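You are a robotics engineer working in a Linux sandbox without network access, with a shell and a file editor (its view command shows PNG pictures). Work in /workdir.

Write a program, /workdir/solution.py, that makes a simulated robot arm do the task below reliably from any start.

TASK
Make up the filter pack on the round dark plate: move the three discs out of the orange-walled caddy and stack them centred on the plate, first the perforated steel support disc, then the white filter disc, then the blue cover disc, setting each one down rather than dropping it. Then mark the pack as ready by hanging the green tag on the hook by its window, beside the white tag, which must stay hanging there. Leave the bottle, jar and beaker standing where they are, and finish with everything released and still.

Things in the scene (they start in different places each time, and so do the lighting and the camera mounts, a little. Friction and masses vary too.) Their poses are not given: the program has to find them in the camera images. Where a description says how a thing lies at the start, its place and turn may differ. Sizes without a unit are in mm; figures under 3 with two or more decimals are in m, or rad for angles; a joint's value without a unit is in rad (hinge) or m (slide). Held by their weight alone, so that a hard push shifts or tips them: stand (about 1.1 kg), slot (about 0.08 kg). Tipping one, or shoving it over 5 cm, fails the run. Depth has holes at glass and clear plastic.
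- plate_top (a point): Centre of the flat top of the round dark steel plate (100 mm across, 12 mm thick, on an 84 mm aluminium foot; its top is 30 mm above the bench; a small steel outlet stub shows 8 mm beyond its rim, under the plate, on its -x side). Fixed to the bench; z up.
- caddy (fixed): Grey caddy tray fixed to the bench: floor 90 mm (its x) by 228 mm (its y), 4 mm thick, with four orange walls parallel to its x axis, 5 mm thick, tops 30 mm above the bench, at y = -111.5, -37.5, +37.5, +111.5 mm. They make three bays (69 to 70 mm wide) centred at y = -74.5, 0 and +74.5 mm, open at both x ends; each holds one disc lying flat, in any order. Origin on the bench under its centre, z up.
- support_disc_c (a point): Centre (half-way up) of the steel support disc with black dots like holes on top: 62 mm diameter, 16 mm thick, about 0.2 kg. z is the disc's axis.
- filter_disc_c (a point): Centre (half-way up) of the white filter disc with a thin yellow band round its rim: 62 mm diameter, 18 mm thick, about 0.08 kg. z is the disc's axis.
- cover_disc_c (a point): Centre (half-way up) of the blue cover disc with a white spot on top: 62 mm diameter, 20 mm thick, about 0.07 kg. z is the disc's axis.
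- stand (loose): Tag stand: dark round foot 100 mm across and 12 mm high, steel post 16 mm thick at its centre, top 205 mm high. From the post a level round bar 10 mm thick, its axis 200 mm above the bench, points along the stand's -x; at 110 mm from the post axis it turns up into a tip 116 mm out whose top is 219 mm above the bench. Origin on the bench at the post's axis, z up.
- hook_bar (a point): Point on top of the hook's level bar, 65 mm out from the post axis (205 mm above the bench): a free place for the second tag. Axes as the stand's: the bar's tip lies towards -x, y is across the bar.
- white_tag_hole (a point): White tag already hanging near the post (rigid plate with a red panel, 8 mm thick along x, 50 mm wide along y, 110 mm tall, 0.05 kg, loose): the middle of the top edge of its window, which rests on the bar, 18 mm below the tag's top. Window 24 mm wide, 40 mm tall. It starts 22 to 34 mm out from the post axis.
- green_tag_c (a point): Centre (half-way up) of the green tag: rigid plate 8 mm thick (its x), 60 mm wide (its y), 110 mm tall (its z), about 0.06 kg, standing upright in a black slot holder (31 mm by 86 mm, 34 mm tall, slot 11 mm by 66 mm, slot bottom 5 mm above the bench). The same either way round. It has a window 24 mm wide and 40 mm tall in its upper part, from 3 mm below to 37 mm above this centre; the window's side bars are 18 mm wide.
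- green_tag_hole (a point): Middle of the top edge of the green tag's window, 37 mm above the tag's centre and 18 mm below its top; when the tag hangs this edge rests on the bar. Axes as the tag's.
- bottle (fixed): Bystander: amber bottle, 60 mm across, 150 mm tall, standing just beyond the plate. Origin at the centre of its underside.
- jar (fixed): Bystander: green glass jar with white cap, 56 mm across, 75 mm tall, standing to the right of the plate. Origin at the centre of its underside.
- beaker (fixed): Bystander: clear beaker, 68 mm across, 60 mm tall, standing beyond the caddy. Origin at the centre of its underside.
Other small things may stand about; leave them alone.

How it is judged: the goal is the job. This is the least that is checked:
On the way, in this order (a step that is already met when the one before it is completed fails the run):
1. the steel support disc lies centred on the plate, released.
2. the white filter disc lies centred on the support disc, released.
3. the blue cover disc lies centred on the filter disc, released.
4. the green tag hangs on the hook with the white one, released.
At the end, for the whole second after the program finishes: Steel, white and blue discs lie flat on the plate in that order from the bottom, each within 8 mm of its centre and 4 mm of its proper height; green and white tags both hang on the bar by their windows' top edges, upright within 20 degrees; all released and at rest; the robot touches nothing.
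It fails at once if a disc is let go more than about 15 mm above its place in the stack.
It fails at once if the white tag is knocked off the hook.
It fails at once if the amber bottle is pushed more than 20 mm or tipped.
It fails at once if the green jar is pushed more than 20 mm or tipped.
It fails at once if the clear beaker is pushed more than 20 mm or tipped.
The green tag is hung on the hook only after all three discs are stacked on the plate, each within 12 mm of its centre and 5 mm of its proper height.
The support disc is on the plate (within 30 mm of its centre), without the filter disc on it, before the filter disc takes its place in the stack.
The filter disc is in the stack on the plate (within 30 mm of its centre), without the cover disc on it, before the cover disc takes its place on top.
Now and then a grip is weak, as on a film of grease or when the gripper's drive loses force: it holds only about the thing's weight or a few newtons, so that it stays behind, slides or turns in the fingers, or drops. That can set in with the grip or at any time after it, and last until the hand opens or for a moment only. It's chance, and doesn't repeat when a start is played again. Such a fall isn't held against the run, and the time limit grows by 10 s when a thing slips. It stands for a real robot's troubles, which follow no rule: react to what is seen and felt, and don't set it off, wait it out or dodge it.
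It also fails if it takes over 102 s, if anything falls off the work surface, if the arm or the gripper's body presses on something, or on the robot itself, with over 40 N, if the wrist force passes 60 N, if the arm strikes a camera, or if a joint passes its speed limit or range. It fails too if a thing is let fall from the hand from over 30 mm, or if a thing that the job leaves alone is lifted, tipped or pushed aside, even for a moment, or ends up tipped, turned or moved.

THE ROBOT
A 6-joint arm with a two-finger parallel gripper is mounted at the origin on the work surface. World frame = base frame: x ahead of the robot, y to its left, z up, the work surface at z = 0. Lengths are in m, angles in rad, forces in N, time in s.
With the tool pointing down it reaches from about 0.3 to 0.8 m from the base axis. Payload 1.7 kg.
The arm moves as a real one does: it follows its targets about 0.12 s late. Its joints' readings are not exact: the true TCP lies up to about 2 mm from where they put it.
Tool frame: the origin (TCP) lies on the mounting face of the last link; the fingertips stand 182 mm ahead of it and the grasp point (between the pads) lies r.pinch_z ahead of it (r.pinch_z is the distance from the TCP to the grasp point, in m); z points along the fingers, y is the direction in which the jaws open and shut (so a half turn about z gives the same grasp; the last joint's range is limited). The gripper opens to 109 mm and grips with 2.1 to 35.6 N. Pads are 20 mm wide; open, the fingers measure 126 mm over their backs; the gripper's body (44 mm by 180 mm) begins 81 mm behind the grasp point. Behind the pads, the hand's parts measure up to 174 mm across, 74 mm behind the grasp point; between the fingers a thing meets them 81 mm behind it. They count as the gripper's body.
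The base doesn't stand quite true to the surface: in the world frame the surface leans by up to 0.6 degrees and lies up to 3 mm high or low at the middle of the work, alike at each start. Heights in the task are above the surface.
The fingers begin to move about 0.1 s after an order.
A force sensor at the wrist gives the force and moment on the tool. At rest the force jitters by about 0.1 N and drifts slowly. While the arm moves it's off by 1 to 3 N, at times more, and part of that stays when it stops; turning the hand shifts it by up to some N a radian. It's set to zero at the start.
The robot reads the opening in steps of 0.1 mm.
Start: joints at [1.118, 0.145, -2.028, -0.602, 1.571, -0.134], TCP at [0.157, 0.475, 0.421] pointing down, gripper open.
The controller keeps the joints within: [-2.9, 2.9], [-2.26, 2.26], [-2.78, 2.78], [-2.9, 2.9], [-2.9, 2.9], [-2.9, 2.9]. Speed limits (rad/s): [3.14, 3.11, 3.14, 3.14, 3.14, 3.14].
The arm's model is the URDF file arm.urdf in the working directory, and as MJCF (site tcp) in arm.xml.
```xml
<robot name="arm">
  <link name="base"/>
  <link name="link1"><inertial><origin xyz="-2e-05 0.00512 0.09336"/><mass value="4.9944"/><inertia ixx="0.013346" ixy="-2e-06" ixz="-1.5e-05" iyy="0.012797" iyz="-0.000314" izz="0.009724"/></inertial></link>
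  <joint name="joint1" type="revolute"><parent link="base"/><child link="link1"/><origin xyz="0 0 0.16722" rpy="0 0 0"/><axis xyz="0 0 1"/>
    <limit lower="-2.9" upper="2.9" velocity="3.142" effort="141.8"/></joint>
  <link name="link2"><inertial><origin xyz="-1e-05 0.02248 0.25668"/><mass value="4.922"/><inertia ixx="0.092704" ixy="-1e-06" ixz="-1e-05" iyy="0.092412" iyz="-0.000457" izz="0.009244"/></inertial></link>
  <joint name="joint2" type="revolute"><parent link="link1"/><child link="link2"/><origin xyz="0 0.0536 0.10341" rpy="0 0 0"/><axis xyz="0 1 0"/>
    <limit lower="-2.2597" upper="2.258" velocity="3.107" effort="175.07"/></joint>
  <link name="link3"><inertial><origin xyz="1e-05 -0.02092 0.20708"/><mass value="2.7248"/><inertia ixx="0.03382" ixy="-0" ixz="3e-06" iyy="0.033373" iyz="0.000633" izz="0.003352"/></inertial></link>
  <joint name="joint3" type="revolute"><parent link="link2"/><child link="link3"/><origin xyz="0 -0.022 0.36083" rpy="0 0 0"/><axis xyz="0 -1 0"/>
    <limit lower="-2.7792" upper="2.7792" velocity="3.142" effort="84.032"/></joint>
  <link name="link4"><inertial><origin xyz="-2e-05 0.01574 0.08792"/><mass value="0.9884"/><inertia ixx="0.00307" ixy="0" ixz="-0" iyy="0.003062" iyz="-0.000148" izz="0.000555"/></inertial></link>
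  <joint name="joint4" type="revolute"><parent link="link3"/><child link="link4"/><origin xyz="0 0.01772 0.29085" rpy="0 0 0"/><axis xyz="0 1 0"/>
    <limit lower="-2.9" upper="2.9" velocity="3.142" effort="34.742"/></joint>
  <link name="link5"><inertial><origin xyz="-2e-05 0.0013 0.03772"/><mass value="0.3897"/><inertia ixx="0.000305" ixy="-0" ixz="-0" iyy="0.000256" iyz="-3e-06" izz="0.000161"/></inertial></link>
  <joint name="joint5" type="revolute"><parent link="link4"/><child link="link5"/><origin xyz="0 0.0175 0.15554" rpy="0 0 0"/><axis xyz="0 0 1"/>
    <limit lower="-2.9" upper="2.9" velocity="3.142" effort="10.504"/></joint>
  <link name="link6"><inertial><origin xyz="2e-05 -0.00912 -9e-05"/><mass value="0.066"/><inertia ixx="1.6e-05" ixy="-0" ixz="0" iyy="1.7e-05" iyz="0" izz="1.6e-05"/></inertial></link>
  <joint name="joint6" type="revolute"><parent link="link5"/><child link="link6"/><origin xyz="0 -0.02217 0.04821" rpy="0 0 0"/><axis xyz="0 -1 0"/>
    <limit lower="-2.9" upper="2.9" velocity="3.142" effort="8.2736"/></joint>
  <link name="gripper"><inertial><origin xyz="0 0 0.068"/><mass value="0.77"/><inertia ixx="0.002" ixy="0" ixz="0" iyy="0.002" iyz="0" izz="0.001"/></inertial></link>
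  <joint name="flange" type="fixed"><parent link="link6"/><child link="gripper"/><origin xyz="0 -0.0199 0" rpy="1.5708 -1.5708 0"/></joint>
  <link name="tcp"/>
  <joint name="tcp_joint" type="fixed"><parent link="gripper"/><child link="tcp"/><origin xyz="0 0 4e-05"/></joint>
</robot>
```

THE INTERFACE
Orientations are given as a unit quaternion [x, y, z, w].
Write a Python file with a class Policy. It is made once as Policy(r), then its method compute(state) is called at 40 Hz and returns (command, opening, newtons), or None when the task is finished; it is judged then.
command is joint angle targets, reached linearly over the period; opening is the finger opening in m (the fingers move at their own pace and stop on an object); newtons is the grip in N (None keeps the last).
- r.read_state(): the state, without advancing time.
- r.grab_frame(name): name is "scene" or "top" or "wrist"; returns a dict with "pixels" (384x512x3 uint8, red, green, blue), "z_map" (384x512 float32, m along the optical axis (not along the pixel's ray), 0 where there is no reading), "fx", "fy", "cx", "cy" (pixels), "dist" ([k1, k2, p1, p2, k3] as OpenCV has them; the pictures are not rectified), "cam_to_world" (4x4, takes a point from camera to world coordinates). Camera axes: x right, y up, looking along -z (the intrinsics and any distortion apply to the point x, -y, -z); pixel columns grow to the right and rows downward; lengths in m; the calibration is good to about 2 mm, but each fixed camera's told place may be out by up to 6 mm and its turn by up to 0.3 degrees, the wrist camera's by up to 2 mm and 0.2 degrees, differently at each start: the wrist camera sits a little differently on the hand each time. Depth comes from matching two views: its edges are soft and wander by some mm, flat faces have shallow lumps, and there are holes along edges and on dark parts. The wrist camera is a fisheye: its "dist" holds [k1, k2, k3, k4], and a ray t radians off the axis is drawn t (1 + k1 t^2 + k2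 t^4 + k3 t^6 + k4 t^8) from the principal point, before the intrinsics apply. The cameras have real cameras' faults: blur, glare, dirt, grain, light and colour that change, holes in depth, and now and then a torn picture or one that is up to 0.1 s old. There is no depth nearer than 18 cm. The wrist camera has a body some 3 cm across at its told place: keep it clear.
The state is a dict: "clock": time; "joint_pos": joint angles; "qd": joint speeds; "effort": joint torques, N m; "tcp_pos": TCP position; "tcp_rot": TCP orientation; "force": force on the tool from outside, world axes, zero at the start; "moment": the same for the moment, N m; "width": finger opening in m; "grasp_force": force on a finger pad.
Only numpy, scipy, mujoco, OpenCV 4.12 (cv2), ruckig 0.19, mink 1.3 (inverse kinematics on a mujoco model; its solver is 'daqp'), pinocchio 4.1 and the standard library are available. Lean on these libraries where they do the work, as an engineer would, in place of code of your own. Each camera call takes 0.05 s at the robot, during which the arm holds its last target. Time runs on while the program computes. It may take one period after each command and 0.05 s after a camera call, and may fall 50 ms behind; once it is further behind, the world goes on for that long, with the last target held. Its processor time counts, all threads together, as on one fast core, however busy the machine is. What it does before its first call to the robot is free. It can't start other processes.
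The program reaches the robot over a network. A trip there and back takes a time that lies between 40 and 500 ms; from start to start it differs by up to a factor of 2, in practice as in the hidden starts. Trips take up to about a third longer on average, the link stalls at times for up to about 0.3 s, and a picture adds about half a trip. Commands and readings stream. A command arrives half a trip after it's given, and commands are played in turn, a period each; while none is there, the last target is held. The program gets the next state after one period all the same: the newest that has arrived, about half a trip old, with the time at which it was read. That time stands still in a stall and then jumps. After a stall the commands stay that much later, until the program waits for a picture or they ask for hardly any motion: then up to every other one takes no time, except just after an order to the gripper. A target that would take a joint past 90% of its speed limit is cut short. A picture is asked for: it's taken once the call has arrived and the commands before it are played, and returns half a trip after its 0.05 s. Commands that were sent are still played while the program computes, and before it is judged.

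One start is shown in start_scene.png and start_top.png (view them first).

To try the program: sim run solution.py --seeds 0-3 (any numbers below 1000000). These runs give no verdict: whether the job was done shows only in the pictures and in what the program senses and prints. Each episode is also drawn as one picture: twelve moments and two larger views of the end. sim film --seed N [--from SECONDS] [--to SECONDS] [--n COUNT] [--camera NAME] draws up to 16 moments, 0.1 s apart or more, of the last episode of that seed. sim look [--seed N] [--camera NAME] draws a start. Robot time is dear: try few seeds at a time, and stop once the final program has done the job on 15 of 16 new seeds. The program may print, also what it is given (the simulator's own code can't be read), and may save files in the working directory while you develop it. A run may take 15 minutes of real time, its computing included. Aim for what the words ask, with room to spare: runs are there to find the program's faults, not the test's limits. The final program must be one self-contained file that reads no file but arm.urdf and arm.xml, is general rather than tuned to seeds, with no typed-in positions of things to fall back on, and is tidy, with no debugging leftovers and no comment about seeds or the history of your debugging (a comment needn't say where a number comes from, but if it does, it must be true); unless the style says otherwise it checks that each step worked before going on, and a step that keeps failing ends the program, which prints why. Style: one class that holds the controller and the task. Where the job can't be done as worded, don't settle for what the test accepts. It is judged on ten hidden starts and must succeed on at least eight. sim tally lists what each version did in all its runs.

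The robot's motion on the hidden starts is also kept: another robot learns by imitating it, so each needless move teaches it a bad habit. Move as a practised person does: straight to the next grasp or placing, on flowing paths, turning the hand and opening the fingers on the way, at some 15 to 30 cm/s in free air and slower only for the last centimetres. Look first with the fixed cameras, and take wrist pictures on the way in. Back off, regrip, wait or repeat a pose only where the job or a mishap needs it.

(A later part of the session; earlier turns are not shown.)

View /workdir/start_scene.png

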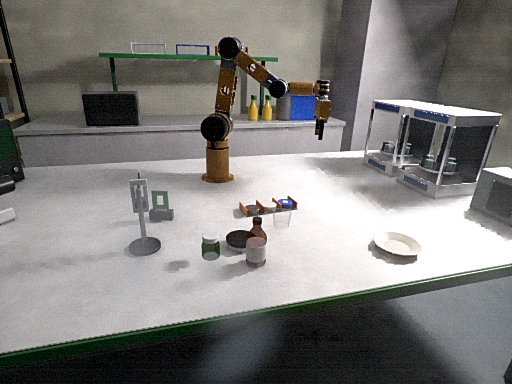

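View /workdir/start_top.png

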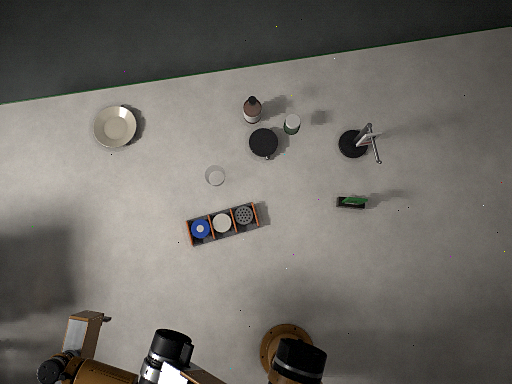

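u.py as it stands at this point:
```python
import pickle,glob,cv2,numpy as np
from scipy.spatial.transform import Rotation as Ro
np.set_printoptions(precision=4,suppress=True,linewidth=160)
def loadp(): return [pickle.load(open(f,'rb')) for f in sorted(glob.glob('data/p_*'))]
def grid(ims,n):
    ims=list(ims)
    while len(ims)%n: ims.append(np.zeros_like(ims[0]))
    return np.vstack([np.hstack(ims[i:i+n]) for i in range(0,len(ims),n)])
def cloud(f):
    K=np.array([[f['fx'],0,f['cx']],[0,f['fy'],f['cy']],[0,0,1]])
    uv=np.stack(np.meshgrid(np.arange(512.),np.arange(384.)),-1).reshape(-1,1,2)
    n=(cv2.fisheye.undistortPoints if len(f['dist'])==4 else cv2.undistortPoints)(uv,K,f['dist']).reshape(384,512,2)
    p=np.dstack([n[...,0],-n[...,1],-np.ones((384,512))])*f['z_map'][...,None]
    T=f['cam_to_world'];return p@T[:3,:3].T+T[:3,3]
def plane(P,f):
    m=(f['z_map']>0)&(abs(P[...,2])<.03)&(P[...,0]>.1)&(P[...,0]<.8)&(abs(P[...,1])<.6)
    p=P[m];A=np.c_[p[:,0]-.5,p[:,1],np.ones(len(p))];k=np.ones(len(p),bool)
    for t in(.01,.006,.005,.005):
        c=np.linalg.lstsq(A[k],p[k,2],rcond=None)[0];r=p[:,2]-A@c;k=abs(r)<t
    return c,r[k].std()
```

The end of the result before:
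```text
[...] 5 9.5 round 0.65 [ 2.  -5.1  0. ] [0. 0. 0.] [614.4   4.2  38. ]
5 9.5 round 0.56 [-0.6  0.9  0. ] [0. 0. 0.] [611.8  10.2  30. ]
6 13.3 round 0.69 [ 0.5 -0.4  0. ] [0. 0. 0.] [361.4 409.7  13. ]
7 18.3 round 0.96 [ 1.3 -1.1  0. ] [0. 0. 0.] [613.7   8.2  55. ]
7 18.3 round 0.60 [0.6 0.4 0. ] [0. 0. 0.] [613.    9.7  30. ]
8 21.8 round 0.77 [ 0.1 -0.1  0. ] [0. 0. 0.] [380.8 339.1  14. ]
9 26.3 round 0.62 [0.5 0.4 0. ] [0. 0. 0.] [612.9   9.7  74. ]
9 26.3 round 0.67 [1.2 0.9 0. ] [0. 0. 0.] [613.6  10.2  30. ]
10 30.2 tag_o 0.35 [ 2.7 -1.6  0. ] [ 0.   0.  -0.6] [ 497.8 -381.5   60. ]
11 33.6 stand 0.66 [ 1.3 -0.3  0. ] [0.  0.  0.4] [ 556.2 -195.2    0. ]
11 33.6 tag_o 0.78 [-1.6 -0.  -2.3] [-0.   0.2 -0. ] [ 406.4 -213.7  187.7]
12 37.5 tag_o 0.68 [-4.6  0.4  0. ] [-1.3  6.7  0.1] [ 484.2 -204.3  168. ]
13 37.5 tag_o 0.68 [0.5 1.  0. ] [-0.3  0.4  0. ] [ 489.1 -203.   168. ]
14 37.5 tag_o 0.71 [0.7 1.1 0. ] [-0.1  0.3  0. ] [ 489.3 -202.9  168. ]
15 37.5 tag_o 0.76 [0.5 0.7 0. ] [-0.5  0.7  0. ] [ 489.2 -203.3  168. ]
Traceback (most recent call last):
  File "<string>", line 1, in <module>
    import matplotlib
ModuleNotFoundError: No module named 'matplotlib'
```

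View /workdir/pics/film_29_1.png

View /workdir/pics/a.png

```bash
cd /workdir; cat > lg.py <<'E'
from u import *
import sys
D=pickle.load(open(f'data/s{sys.argv[1]}.pkl','rb'));a,b,k=map(float,sys.argv[2:5])
for i,(st,c,h,o,g,t) in enumerate(D['log']):
    if a<=st['clock']<=b and i%k==0: print('%.2f'%st['clock'],'z%.1f'%(c[2,3]*1e3),'e',((h-c)[:3,3]*1e3).round(1),'F',st['force'].round(1),'w%.1f g%.1f'%(st['width']*1e3,st['grasp_force']),o,g,'qd%.3f'%abs(st['qd']).max())
E
python lg.py 1 2.2 5.2 3;echo; python lg.py 1 7.2 9.6 2; echo; python lg.py 1 16.6 18.2 3; echo;python lg.py 1 30.6 32 4; python lg.py 1 35 36.6 3
```

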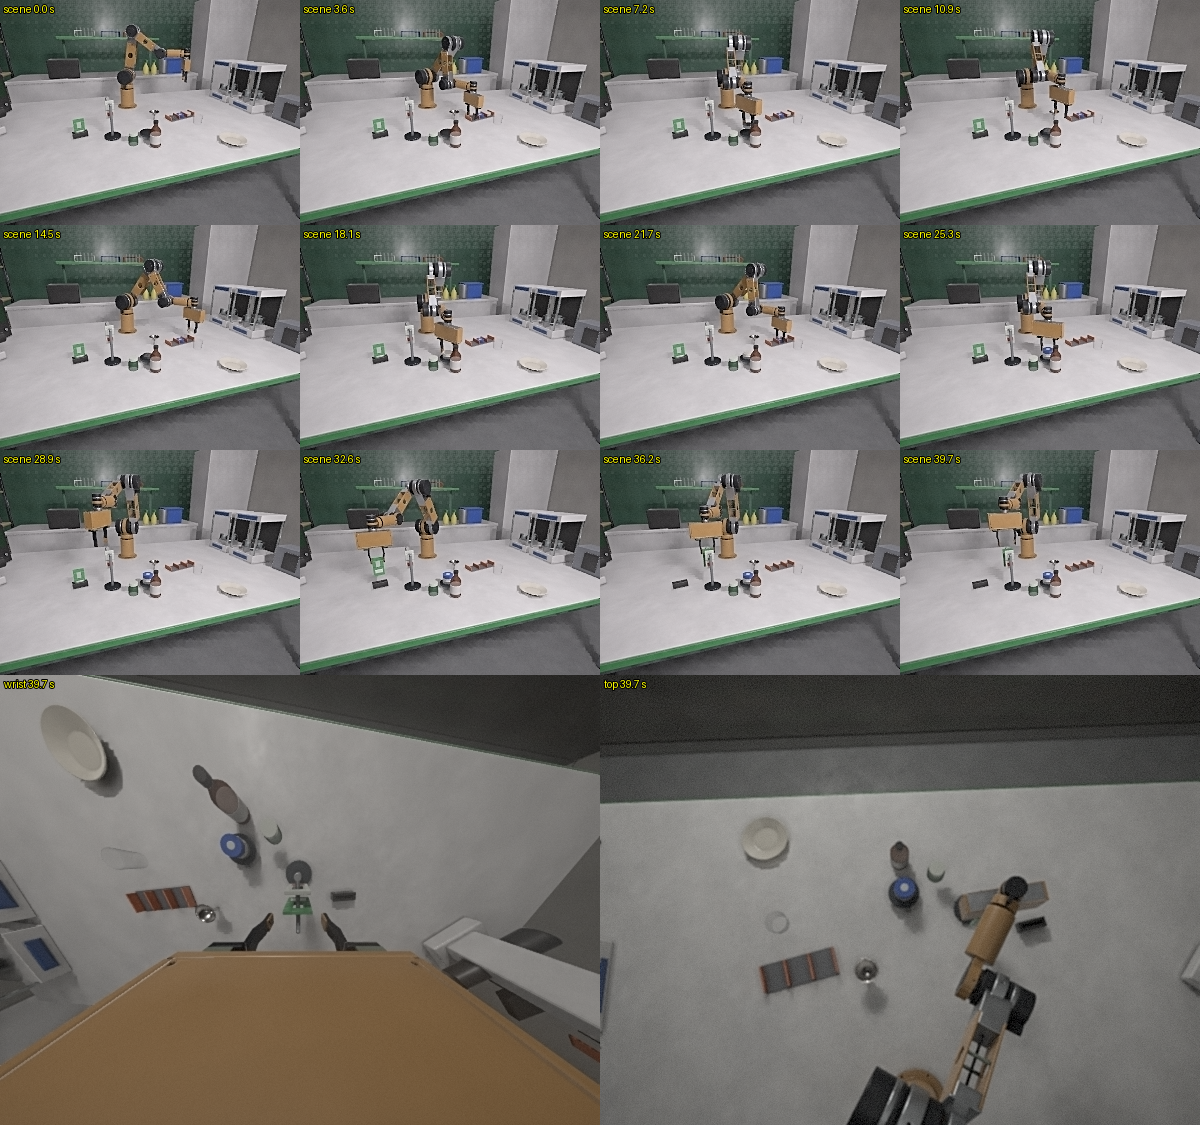

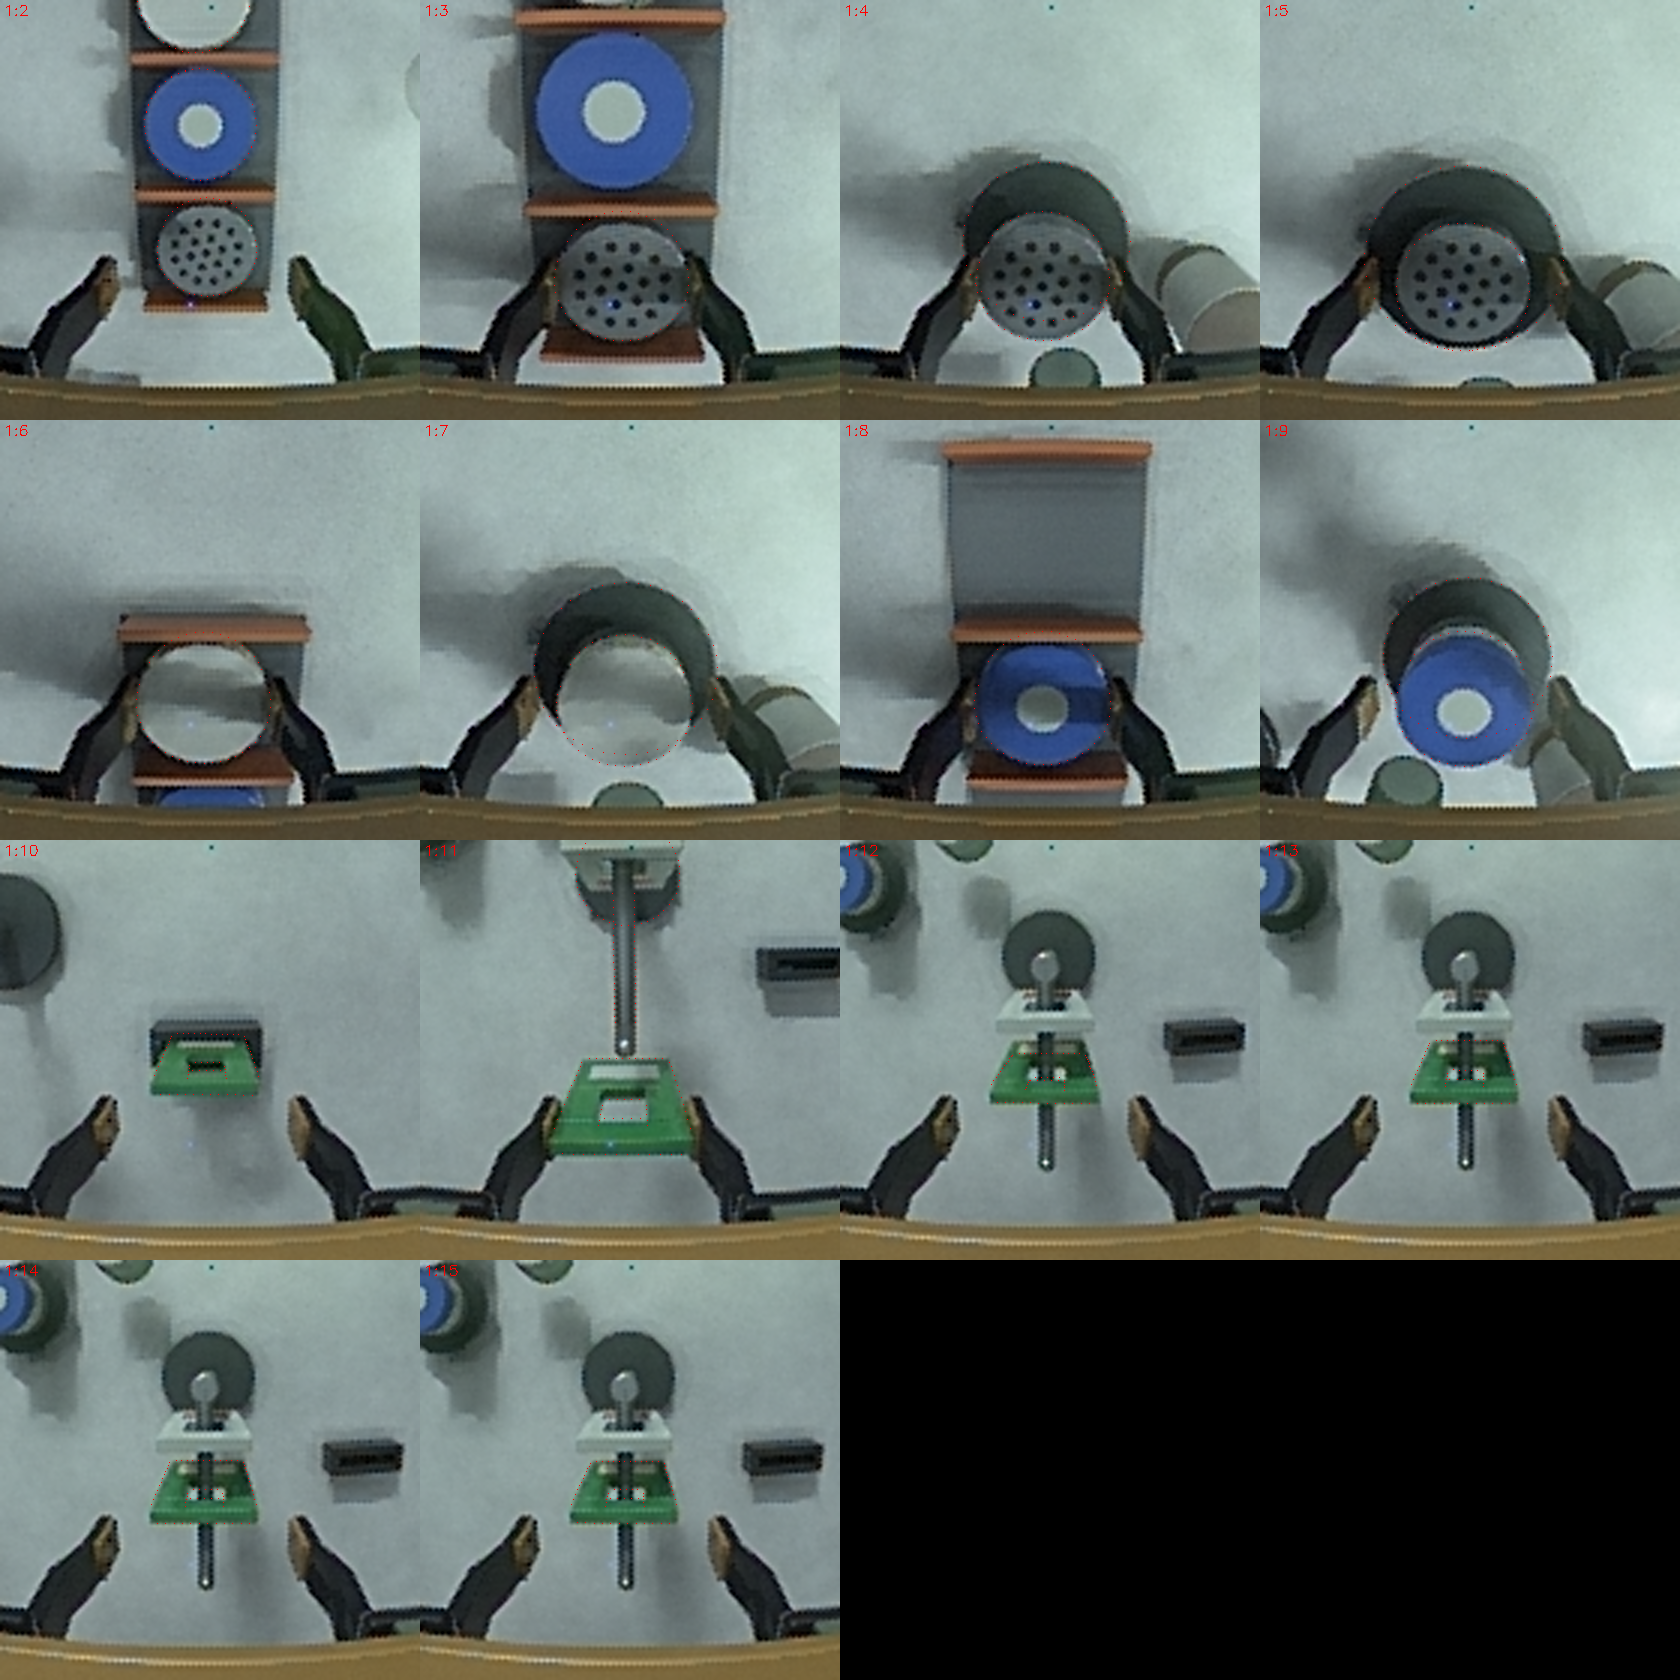

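```text
2.26 z80.2 e [ 1.5  0.3 42. ] F [ 1.4  1.1 -0. ] w84.0 g0.0 0.084 25.0 qd0.949
2.33 z79.2 e [ 0.7 -0.1 24.9] F [ 0.3  0.2 -0.3] w84.0 g0.0 0.084 25.0 qd0.740
2.41 z79.2 e [-0.1 -0.5 11.4] F [ 0.3 -0.  -0.4] w84.0 g0.0 0.084 25.0 qd0.490
2.48 z79.2 e [-0.4 -0.7  3.7] F [ 0.4  0.6 -1.2] w84.0 g0.0 0.084 25.0 qd0.251
2.56 z79.2 e [-0.  -0.5  1.3] F [ 0.2  0.7 -0.7] w84.0 g0.0 0.084 25.0 qd0.108
2.63 z79.2 e [ 0.7 -0.1  1.8] F [0.3 0.4 0.4] w84.0 g0.0 0.084 25.0 qd0.045
2.94 z75.8 e [ 0.6 -0.   1.5] F [-0.3  0.3  0.1] w84.0 g0.0 0.084 25.0 qd0.018
3.02 z73.3 e [-0.3  1.   3.3] F [ 0.2  0.5 -0.1] w84.0 g0.0 0.084 25.0 qd0.011
3.09 z66.4 e [-1.8  3.9  9.9] F [0.1 0.6 0. ] w84.0 g0.0 0.084 25.0 qd0.009
3.17 z55.0 e [-3.4  7.1 21.2] F [-0.1  0.3  0.2] w84.0 g0.0 0.084 25.0 qd0.051
3.24 z42.7 e [-3.4  8.2 32.3] F [0.  0.9 0.3] w84.0 g0.0 0.084 25.0 qd0.208
3.32 z34.1 e [-2.   6.6 36.3] F [-0.1  0.7  0.5] w84.0 g0.0 0.084 25.0 qd0.416
3.39 z27.9 e [-0.3  3.8 33.1] F [ 0.6 -0.2  0.5] w84.0 g0.0 0.084 25.0 qd0.561
3.47 z22.3 e [-0.   1.4 25.9] F [0.5 0.2 0.1] w84.0 g0.0 0.084 25.0 qd0.587
3.54 z19.5 e [-1.2 -0.  16.7] F [-0.6  0.1 -1.4] w84.0 g0.0 0.084 25.0 qd0.450
3.62 z19.2 e [-2.3 -0.6  8.7] F [ 0.5  0.2 -0.9] w84.0 g0.0 0.084 25.0 qd0.321
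3.69 z19.2 e [-3.1 -0.9  2.9] F [-0.1  0.1 -0.7] w84.0 g0.0 0 25.0 qd0.225
3.77 z19.2 e [-3.4 -1.1 -0.7] F [ 0.   0.7 -0.9] w84.0 g0.0 0 25.0 qd0.116
3.84 z19.2 e [-2.7 -0.8 -1.5] F [ 0.1  0.4 -0.3] w84.0 g0.0 0 25.0 qd0.037
3.92 z19.2 e [-1.4 -0.4 -0.8] F [-0.   0.7 -0. ] w82.9 g0.0 0 25.0 qd0.019
3.99 z19.2 e [-0.9 -0.2 -0.5] F [0.1 0.4 0.1] w74.3 g0.0 0 25.0 qd0.008
4.07 z19.2 e [-0.5 -0.2 -0.3] F [2.3 0.2 0.6] w63.2 g0.5 0 25.0 qd0.019
4.14 z19.2 e [-0.5 -0.1 -0.3] F [-0.4  0.7 -0.4] w61.4 g25.0 0 25.0 qd0.002
4.22 z19.2 e [-0.5 -0.1 -0.3] F [-0.4  0.5 -0.4] w61.4 g25.0 0 25.0 qd0.002
4.29 z19.2 e [-0.5 -0.2 -0.3] F [-0.2  0.9 -0.8] w61.4 g25.0 0 25.0 qd0.001
4.37 z19.3 e [-0.3 -0.1 -0.4] F [ 0.2  0.3 -2. ] w61.4 g25.0 0 25.0 qd0.006
4.67 z20.9 e [-0.1 -0.1 -1.9] F [-0.   0.3 -2.3] w61.4 g25.0 0 25.0 qd0.002
4.74 z26.8 e [-0.  -0.1 -7.7] F [ 0.3  0.2 -2.4] w61.4 g25.0 0 25.0 qd0.001
4.82 z37.7 e [ -0.1  -0.1 -18.7] F [ 0.2  0.7 -2.5] w61.4 g25.0 0 25.0 qd0.002
4.89 z52.6 e [  0.3   0.1 -32.7] F [ 0.3  0.5 -2.8] w61.4 g25.0 0 25.0 qd0.087
4.97 z66.1 e [  0.4   0.3 -42.6] F [-0.2 -0.4 -3.5] w61.4 g25.0 0 25.0 qd0.353
5.04 z75.9 e [ -0.6   3.  -43.1] F [-0.3  0.7 -2.8] w61.4 g25.0 0 25.0 qd0.565
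5.12 z83.8 e [ -5.9  10.8 -37.1] F [ 0.2  0.1 -2.6] w61.4 g25.0 0 25.0 qd0.718
5.19 z90.3 e [-15.2  23.9 -28. ] F [ 0.3  0.4 -0.7] w61.4 g25.0 0 25.0 qd0.660

7.28 z79.4 e [ 0.1 -0.1  0. ] F [ 0.4  0.1 -2.4] w61.4 g25.0 0 25.0 qd0.006
7.33 z78.1 e [-0.2  0.2  1.3] F [ 0.4  0.3 -2.2] w61.4 g25.0 0 25.0 qd0.002
7.38 z74.8 e [-0.7  0.7  4.6] F [ 0.2  0.6 -2.2] w61.4 g25.0 0 25.0 qd0.002
7.42 z69.3 e [-1.5  1.4  9.9] F [ 0.   0.3 -2.3] w61.4 g25.0 0 25.0 qd0.002
7.47 z62.7 e [-2.1  2.1 16.6] F [ 0.3  0.5 -2. ] w61.4 g25.0 0 25.0 qd0.010
7.53 z56.9 e [-2.   2.3 22.7] F [-0.2  0.4 -2.5] w61.4 g25.0 0 25.0 qd0.045
7.58 z53.0 e [-1.4  2.3 26.5] F [ 0.2  0.3 -1.2] w61.4 g25.0 0 25.0 qd0.127
7.62 z51.0 e [-0.8  2.2 26.5] F [ 0.1  0.6 -1.1] w61.4 g25.0 0 25.0 qd0.199
7.67 z49.9 e [-0.7  2.  22.6] F [ 0.6 -0.3 -1.1] w61.4 g25.0 0 25.0 qd0.293
7.72 z48.9 e [-1.2  1.7 16.3] F [ 0.7  0.3 -1.7] w61.4 g25.0 0 25.0 qd0.344
7.78 z47.9 e [-2.2  1.3  9.6] F [ 0.3  0.  -2.2] w61.4 g25.0 0 25.0 qd0.310
7.83 z46.9 e [-3.2  1.   4.2] F [-0.4  1.3 -2.5] w61.4 g25.0 0 25.0 qd0.216
7.88 z45.9 e [-3.3  0.8  1.8] F [ 0.2  0.6 -3.5] w61.4 g25.0 0 25.0 qd0.117
7.92 z44.9 e [-2.6  0.6  1.6] F [-0.1  0.2 -2.6] w61.4 g25.0 0 25.0 qd0.083
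7.97 z44.4 e [-1.6  0.4  2.5] F [ 0.6  0.5 -2.1] w61.4 g25.0 0 25.0 qd0.069
8.03 z44.2 e [-0.6  0.3  3.1] F [ 0.1  0.9 -2. ] w61.4 g25.0 0 25.0 qd0.058
8.07 z44.2 e [-0.   0.2  3.1] F [ 0.2  0.6 -1.7] w61.4 g25.0 0 25.0 qd0.048
8.12 z44.2 e [0.2 0.1 2.6] F [ 0.7  0.4 -1.9] w61.4 g25.0 0 25.0 qd0.042
8.18 z44.2 e [0.2 0.1 1.7] F [ 0.3  0.7 -1.9] w61.4 g25.0 0 25.0 qd0.042
8.22 z44.2 e [0.1 0.1 0.9] F [-1.9  0.7  4.2] w61.4 g25.0 0 25.0 qd0.027
8.28 z44.2 e [ 0.5 -0.   0.9] F [-0.9  0.5  1.4] w61.4 g25.0 0 25.0 qd0.009
8.32 z44.2 e [ 0.6 -0.   0.9] F [-0.8  0.7  1.9] w61.4 g25.0 0 25.0 qd0.001
8.38 z44.2 e [ 0.6 -0.   1. ] F [-1.   0.7  1.8] w61.4 g25.0 0 25.0 qd0.001
8.43 z44.2 e [ 0.6 -0.1  0.9] F [-0.9  0.4  1.7] w61.4 g25.0 0 25.0 qd0.001
8.47 z44.2 e [ 0.6 -0.1  0.9] F [-0.6  0.6  1.7] w61.4 g25.0 0 6.0 qd0.002
8.53 z44.2 e [ 0.6 -0.1  0.9] F [-0.8  0.7  1.7] w61.4 g25.0 0 6.0 qd0.001
8.57 z44.2 e [ 0.6 -0.1  1. ] F [-1.1  0.5  2.2] w61.4 g25.0 0 6.0 qd0.003
8.62 z44.2 e [ 0.6 -0.1  0.8] F [1.3 0.1 2.7] w61.7 g6.0 0 6.0 qd0.003
8.68 z44.2 e [ 0.6 -0.   0.8] F [0.2 0.5 5.1] w61.7 g6.0 0 6.0 qd0.001
8.72 z44.2 e [ 0.6 -0.1  0.8] F [0.4 0.6 5.1] w61.7 g6.0 0 6.0 qd0.002
8.78 z44.2 e [ 0.6 -0.1  0.8] F [0.1 0.4 4.8] w61.7 g6.0 0 6.0 qd0.001
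8.82 z44.2 e [ 0.6 -0.   0.8] F [0.1 0.4 5.2] w61.7 g6.0 0 6.0 qd0.002
8.88 z44.2 e [ 0.6 -0.   0.8] F [0.2 0.4 5.2] w61.7 g6.0 0.084 6.0 qd0.001
8.93 z44.2 e [ 0.6 -0.1  0.8] F [0.  0.4 5.1] w61.7 g6.0 0.084 6.0 qd0.001
8.97 z44.2 e [ 0.6 -0.1  0.8] F [0.  0.5 5. ] w61.7 g6.0 0.084 6.0 qd0.001
9.03 z44.2 e [ 0.6 -0.1  0.8] F [0.3 0.5 5.1] w61.7 g6.0 0.084 6.0 qd0.002
9.07 z44.2 e [ 0.6 -0.   0.8] F [0.1 0.3 5.1] w61.7 g6.0 0.084 6.0 qd0.001
9.12 z44.2 e [ 0.4 -0.   0.6] F [-0.6  0.7 -0.5] w62.9 g0.0 0.084 6.0 qd0.012
9.18 z44.2 e [ 0.3 -0.   0.2] F [0.3 0.4 0. ] w68.1 g0.0 0.084 6.0 qd0.015
9.22 z44.2 e [ 0.2 -0.  -0.1] F [0.6 0.6 0.2] w75.0 g0.0 0.084 6.0 qd0.008
9.28 z44.2 e [ 0.2  0.  -0.2] F [0.2 0.6 0.1] w80.8 g0.0 0.084 6.0 qd0.005
9.32 z44.2 e [ 0.1 -0.  -0.3] F [0.1 0.6 0.3] w82.9 g0.0 0.084 6.0 qd0.002
9.38 z44.2 e [ 0.2 -0.  -0.3] F [0.1 0.  0.3] w83.6 g0.0 0.084 6.0 qd0.002
9.43 z44.2 e [ 0.2 -0.  -0.3] F [ 0.1  0.7 -0. ] w83.9 g0.0 0.084 6.0 qd0.001
9.47 z44.2 e [ 0.1 -0.  -0.4] F [0.3 0.5 0.3] w84.0 g0.0 0.084 6.0 qd0.003

16.61 z62.4 e [-0.3  0.9  5.7] F [ 0.4  0.3 -1.6] w61.5 g25.0 0 25.0 qd0.161
16.68 z61.0 e [-0.   0.9  4.1] F [ 0.3  0.5 -0.9] w61.5 g25.0 0 25.0 qd0.090
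16.76 z60.3 e [0.7 0.7 4.5] F [ 0.2  0.4 -0.7] w61.5 g25.0 0 25.0 qd0.066
16.83 z60.2 e [1.2 0.4 4.2] F [ 0.3  0.5 -1.1] w61.5 g25.0 0 25.0 qd0.058
16.91 z60.2 e [1.3 0.1 3.1] F [ 0.5  0.3 -0.9] w61.5 g25.0 0 25.0 qd0.044
16.98 z60.2 e [ 1.5 -0.1  2.3] F [-1.8  0.6  8. ] w61.5 g25.0 0 25.0 qd0.057
17.06 z60.2 e [ 1.7 -0.1  2.3] F [-1.8  0.6  7.7] w61.5 g25.0 0 25.0 qd0.001
17.13 z60.2 e [ 1.7 -0.1  2.3] F [-2.1  0.7  7.3] w61.5 g25.0 0 25.0 qd0.001
17.21 z60.2 e [ 1.7 -0.1  2.3] F [-2.1  1.   7.3] w61.5 g25.0 0 25.0 qd0.002
17.28 z60.2 e [ 1.7 -0.1  2.3] F [-1.6  1.   7.3] w61.5 g25.0 0 6.0 qd0.002
17.36 z60.2 e [ 1.7 -0.2  2.3] F [-1.8  0.8  7.5] w61.5 g25.0 0 6.0 qd0.001
17.43 z60.2 e [ 1.7 -0.2  2.3] F [0.5 0.6 5.1] w61.7 g6.0 0 6.0 qd0.002
17.51 z60.2 e [ 1.7 -0.2  2.2] F [-0.2  0.6  6.4] w61.7 g6.0 0 6.0 qd0.001
17.58 z60.2 e [ 1.7 -0.1  2.2] F [0.1 0.5 6.8] w61.7 g6.0 0 6.0 qd0.001
17.66 z60.2 e [ 1.7 -0.1  2.2] F [-0.3  0.5  6.6] w61.7 g6.0 0.084 6.0 qd0.001
17.73 z60.2 e [ 1.7 -0.2  2.2] F [-0.2  0.5  6.8] w61.7 g6.0 0.084 6.0 qd0.001
17.81 z60.2 e [ 1.7 -0.1  2.3] F [-0.1  0.5  7. ] w61.7 g6.0 0.084 6.0 qd0.001
17.88 z60.2 e [ 1.7 -0.2  2.2] F [-0.1  0.4  7. ] w61.7 g6.0 0.084 6.0 qd0.001
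17.96 z60.2 e [ 1.  -0.   1.4] F [ 0.2  0.7 -0.6] w68.1 g0.0 0.084 6.0 qd0.017
18.03 z60.2 e [0.5 0.  0.5] F [0.2 0.5 0.1] w78.6 g0.0 0.084 6.0 qd0.008
18.11 z60.2 e [0.3 0.  0.2] F [0.4 0.6 0. ] w82.9 g0.0 0.084 6.0 qd0.002
18.18 z60.2 e [0.3 0.1 0.2] F [0.2 0.5 0.3] w83.8 g0.0 0.084 6.0 qd0.001

30.62 z143.2 e [-1.9 -0.2  7.8] F [-0.4 -0.   0.3] w84.0 g0.0 0.084 6.0 qd0.007
30.72 z128.3 e [-3.2  0.2 22.3] F [-0.4  0.4  0.2] w84.0 g0.0 0.084 6.0 qd0.037
30.82 z113.8 e [-2.3 -0.4 34.4] F [-0.6 -0.6  1. ] w84.0 g0.0 0.084 6.0 qd0.194
30.92 z105.0 e [-0.4 -0.9 33. ] F [ 0.4 -0.6  0.5] w84.0 g0.0 0.084 6.0 qd0.369
31.02 z98.0 e [-0.3 -0.2 22.9] F [-0.6 -0.7 -1. ] w84.0 g0.0 0.084 6.0 qd0.339
31.12 z96.0 e [-1.   0.5 11.2] F [-0.3  0.1 -1. ] w84.0 g0.0 0.084 6.0 qd0.252
31.22 z96.0 e [-0.5  0.2  4. ] F [-0.6  0.2  0.3] w84.0 g0.0 0 25.0 qd0.179
31.32 z96.0 e [-0.4  0.2  0.1] F [-0.5  0.2 -0.1] w84.0 g0.0 0 25.0 qd0.053
31.42 z96.0 e [-0.1  0.  -0.2] F [-0.2 -0.1  0.6] w83.8 g0.0 0 25.0 qd0.020
31.52 z96.0 e [ 0. -0. -0.] F [-0.4 -0.2  0.6] w73.1 g0.0 0 25.0 qd0.001
31.62 z96.0 e [ 0.1 -0.  -0. ] F [-0.1  0.4 -0.2] w59.8 g25.0 0 25.0 qd0.016
31.72 z96.0 e [ 0.1 -0.   0. ] F [-0.6 -0.1  0.1] w59.8 g25.0 0 25.0 qd0.002
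31.82 z96.0 e [ 0.1 -0.   0. ] F [-0.6  0.   0.5] w59.8 g25.0 0 25.0 qd0.001
31.92 z96.3 e [ 0.1 -0.  -0.3] F [-0.5  0.1  0.2] w59.8 g25.0 0 25.0 qd0.001
35.02 z220.5 e [-16.6  -2.2   7.7] F [-0.9 -0.9 -0.4] w59.8 g25.0 0 25.0 qd0.218
35.10 z215.0 e [-10.9  -1.5  12.8] F [-0.2 -0.1  0.2] w59.8 g25.0 0 25.0 qd0.200
35.17 z211.6 e [-5.6 -0.7 14.4] F [-0.1 -0.7  0.1] w59.8 g25.0 0 25.0 qd0.198
35.25 z209.9 e [-2.8  0.6 11.2] F [-0.7 -0.3 -0.8] w59.8 g25.0 0 25.0 qd0.194
35.33 z208.4 e [ 0.2 -0.   9.1] F [ 0.2 -0.3 -0.3] w59.8 g25.0 0 25.0 qd0.267
35.40 z207.2 e [ 1.1 -0.5  6.7] F [-0.3  0.3 -0.6] w59.8 g25.0 0 25.0 qd0.157
35.48 z206.9 e [ 0.5 -0.2  3.9] F [-0.5  0.1 -0.2] w59.8 g25.0 0 25.0 qd0.106
35.55 z206.9 e [ 0.4 -0.1  2.6] F [-0.7 -0.1 -0.5] w59.8 g25.0 0 6.0 qd0.091
35.62 z206.9 e [ 0.4 -0.1  1.5] F [-0.6 -0.2 -0.2] w59.8 g25.0 0 6.0 qd0.058
35.70 z206.9 e [ 0.2 -0.1  0.7] F [-0.5 -0.1 -0.2] w59.9 g6.0 0 6.0 qd0.021
35.77 z206.9 e [ 0.2 -0.   0.4] F [-0.7  0.  -0.6] w59.9 g6.0 0 6.0 qd0.009
35.85 z206.9 e [ 0.1 -0.   0.3] F [-0.5  0.2 -0.5] w59.9 g6.0 0 6.0 qd0.003
35.92 z206.9 e [ 0.2 -0.   0.4] F [-0.7  0.2 -0.1] w59.9 g6.0 0.084 6.0 qd0.002
36.00 z206.9 e [0.1 0.  0.3] F [-0.6 -0.  -0.3] w59.9 g6.0 0.084 6.0 qd0.002
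36.08 z206.9 e [0.1 0.  0.3] F [-0.5  0.  -0. ] w59.9 g6.0 0.084 6.0 qd0.002
36.15 z206.9 e [0.1 0.  0.2] F [-0.7  0.  -0.4] w59.9 g6.0 0.084 6.0 qd0.002
36.23 z206.9 e [0.1 0.  0.3] F [-0.7  0.   0.1] w66.3 g0.0 0.084 6.0 qd0.001
36.30 z206.9 e [0.1 0.  0.3] F [-1.   0.2  0.3] w77.0 g0.0 0.084 6.0 qd0.002
36.38 z206.9 e [0.1 0.  0.3] F [-0.7  0.1  0.6] w82.5 g0.0 0.084 6.0 qd0.001
36.45 z206.9 e [ 0.1 -0.   0.2] F [-0.9 -0.   0.4] w83.6 g0.0 0.084 6.0 qd0.006
36.52 z206.9 e [ 0.1  0.  -0.1] F [-0.6  0.1  0.2] w83.9 g0.0 0.084 6.0 qd0.004
36.60 z208.5 e [ 0.1  0.  -1.8] F [-0.6 -0.2  0.1] w84.0 g0.0 0.084 6.0 qd0.001
```

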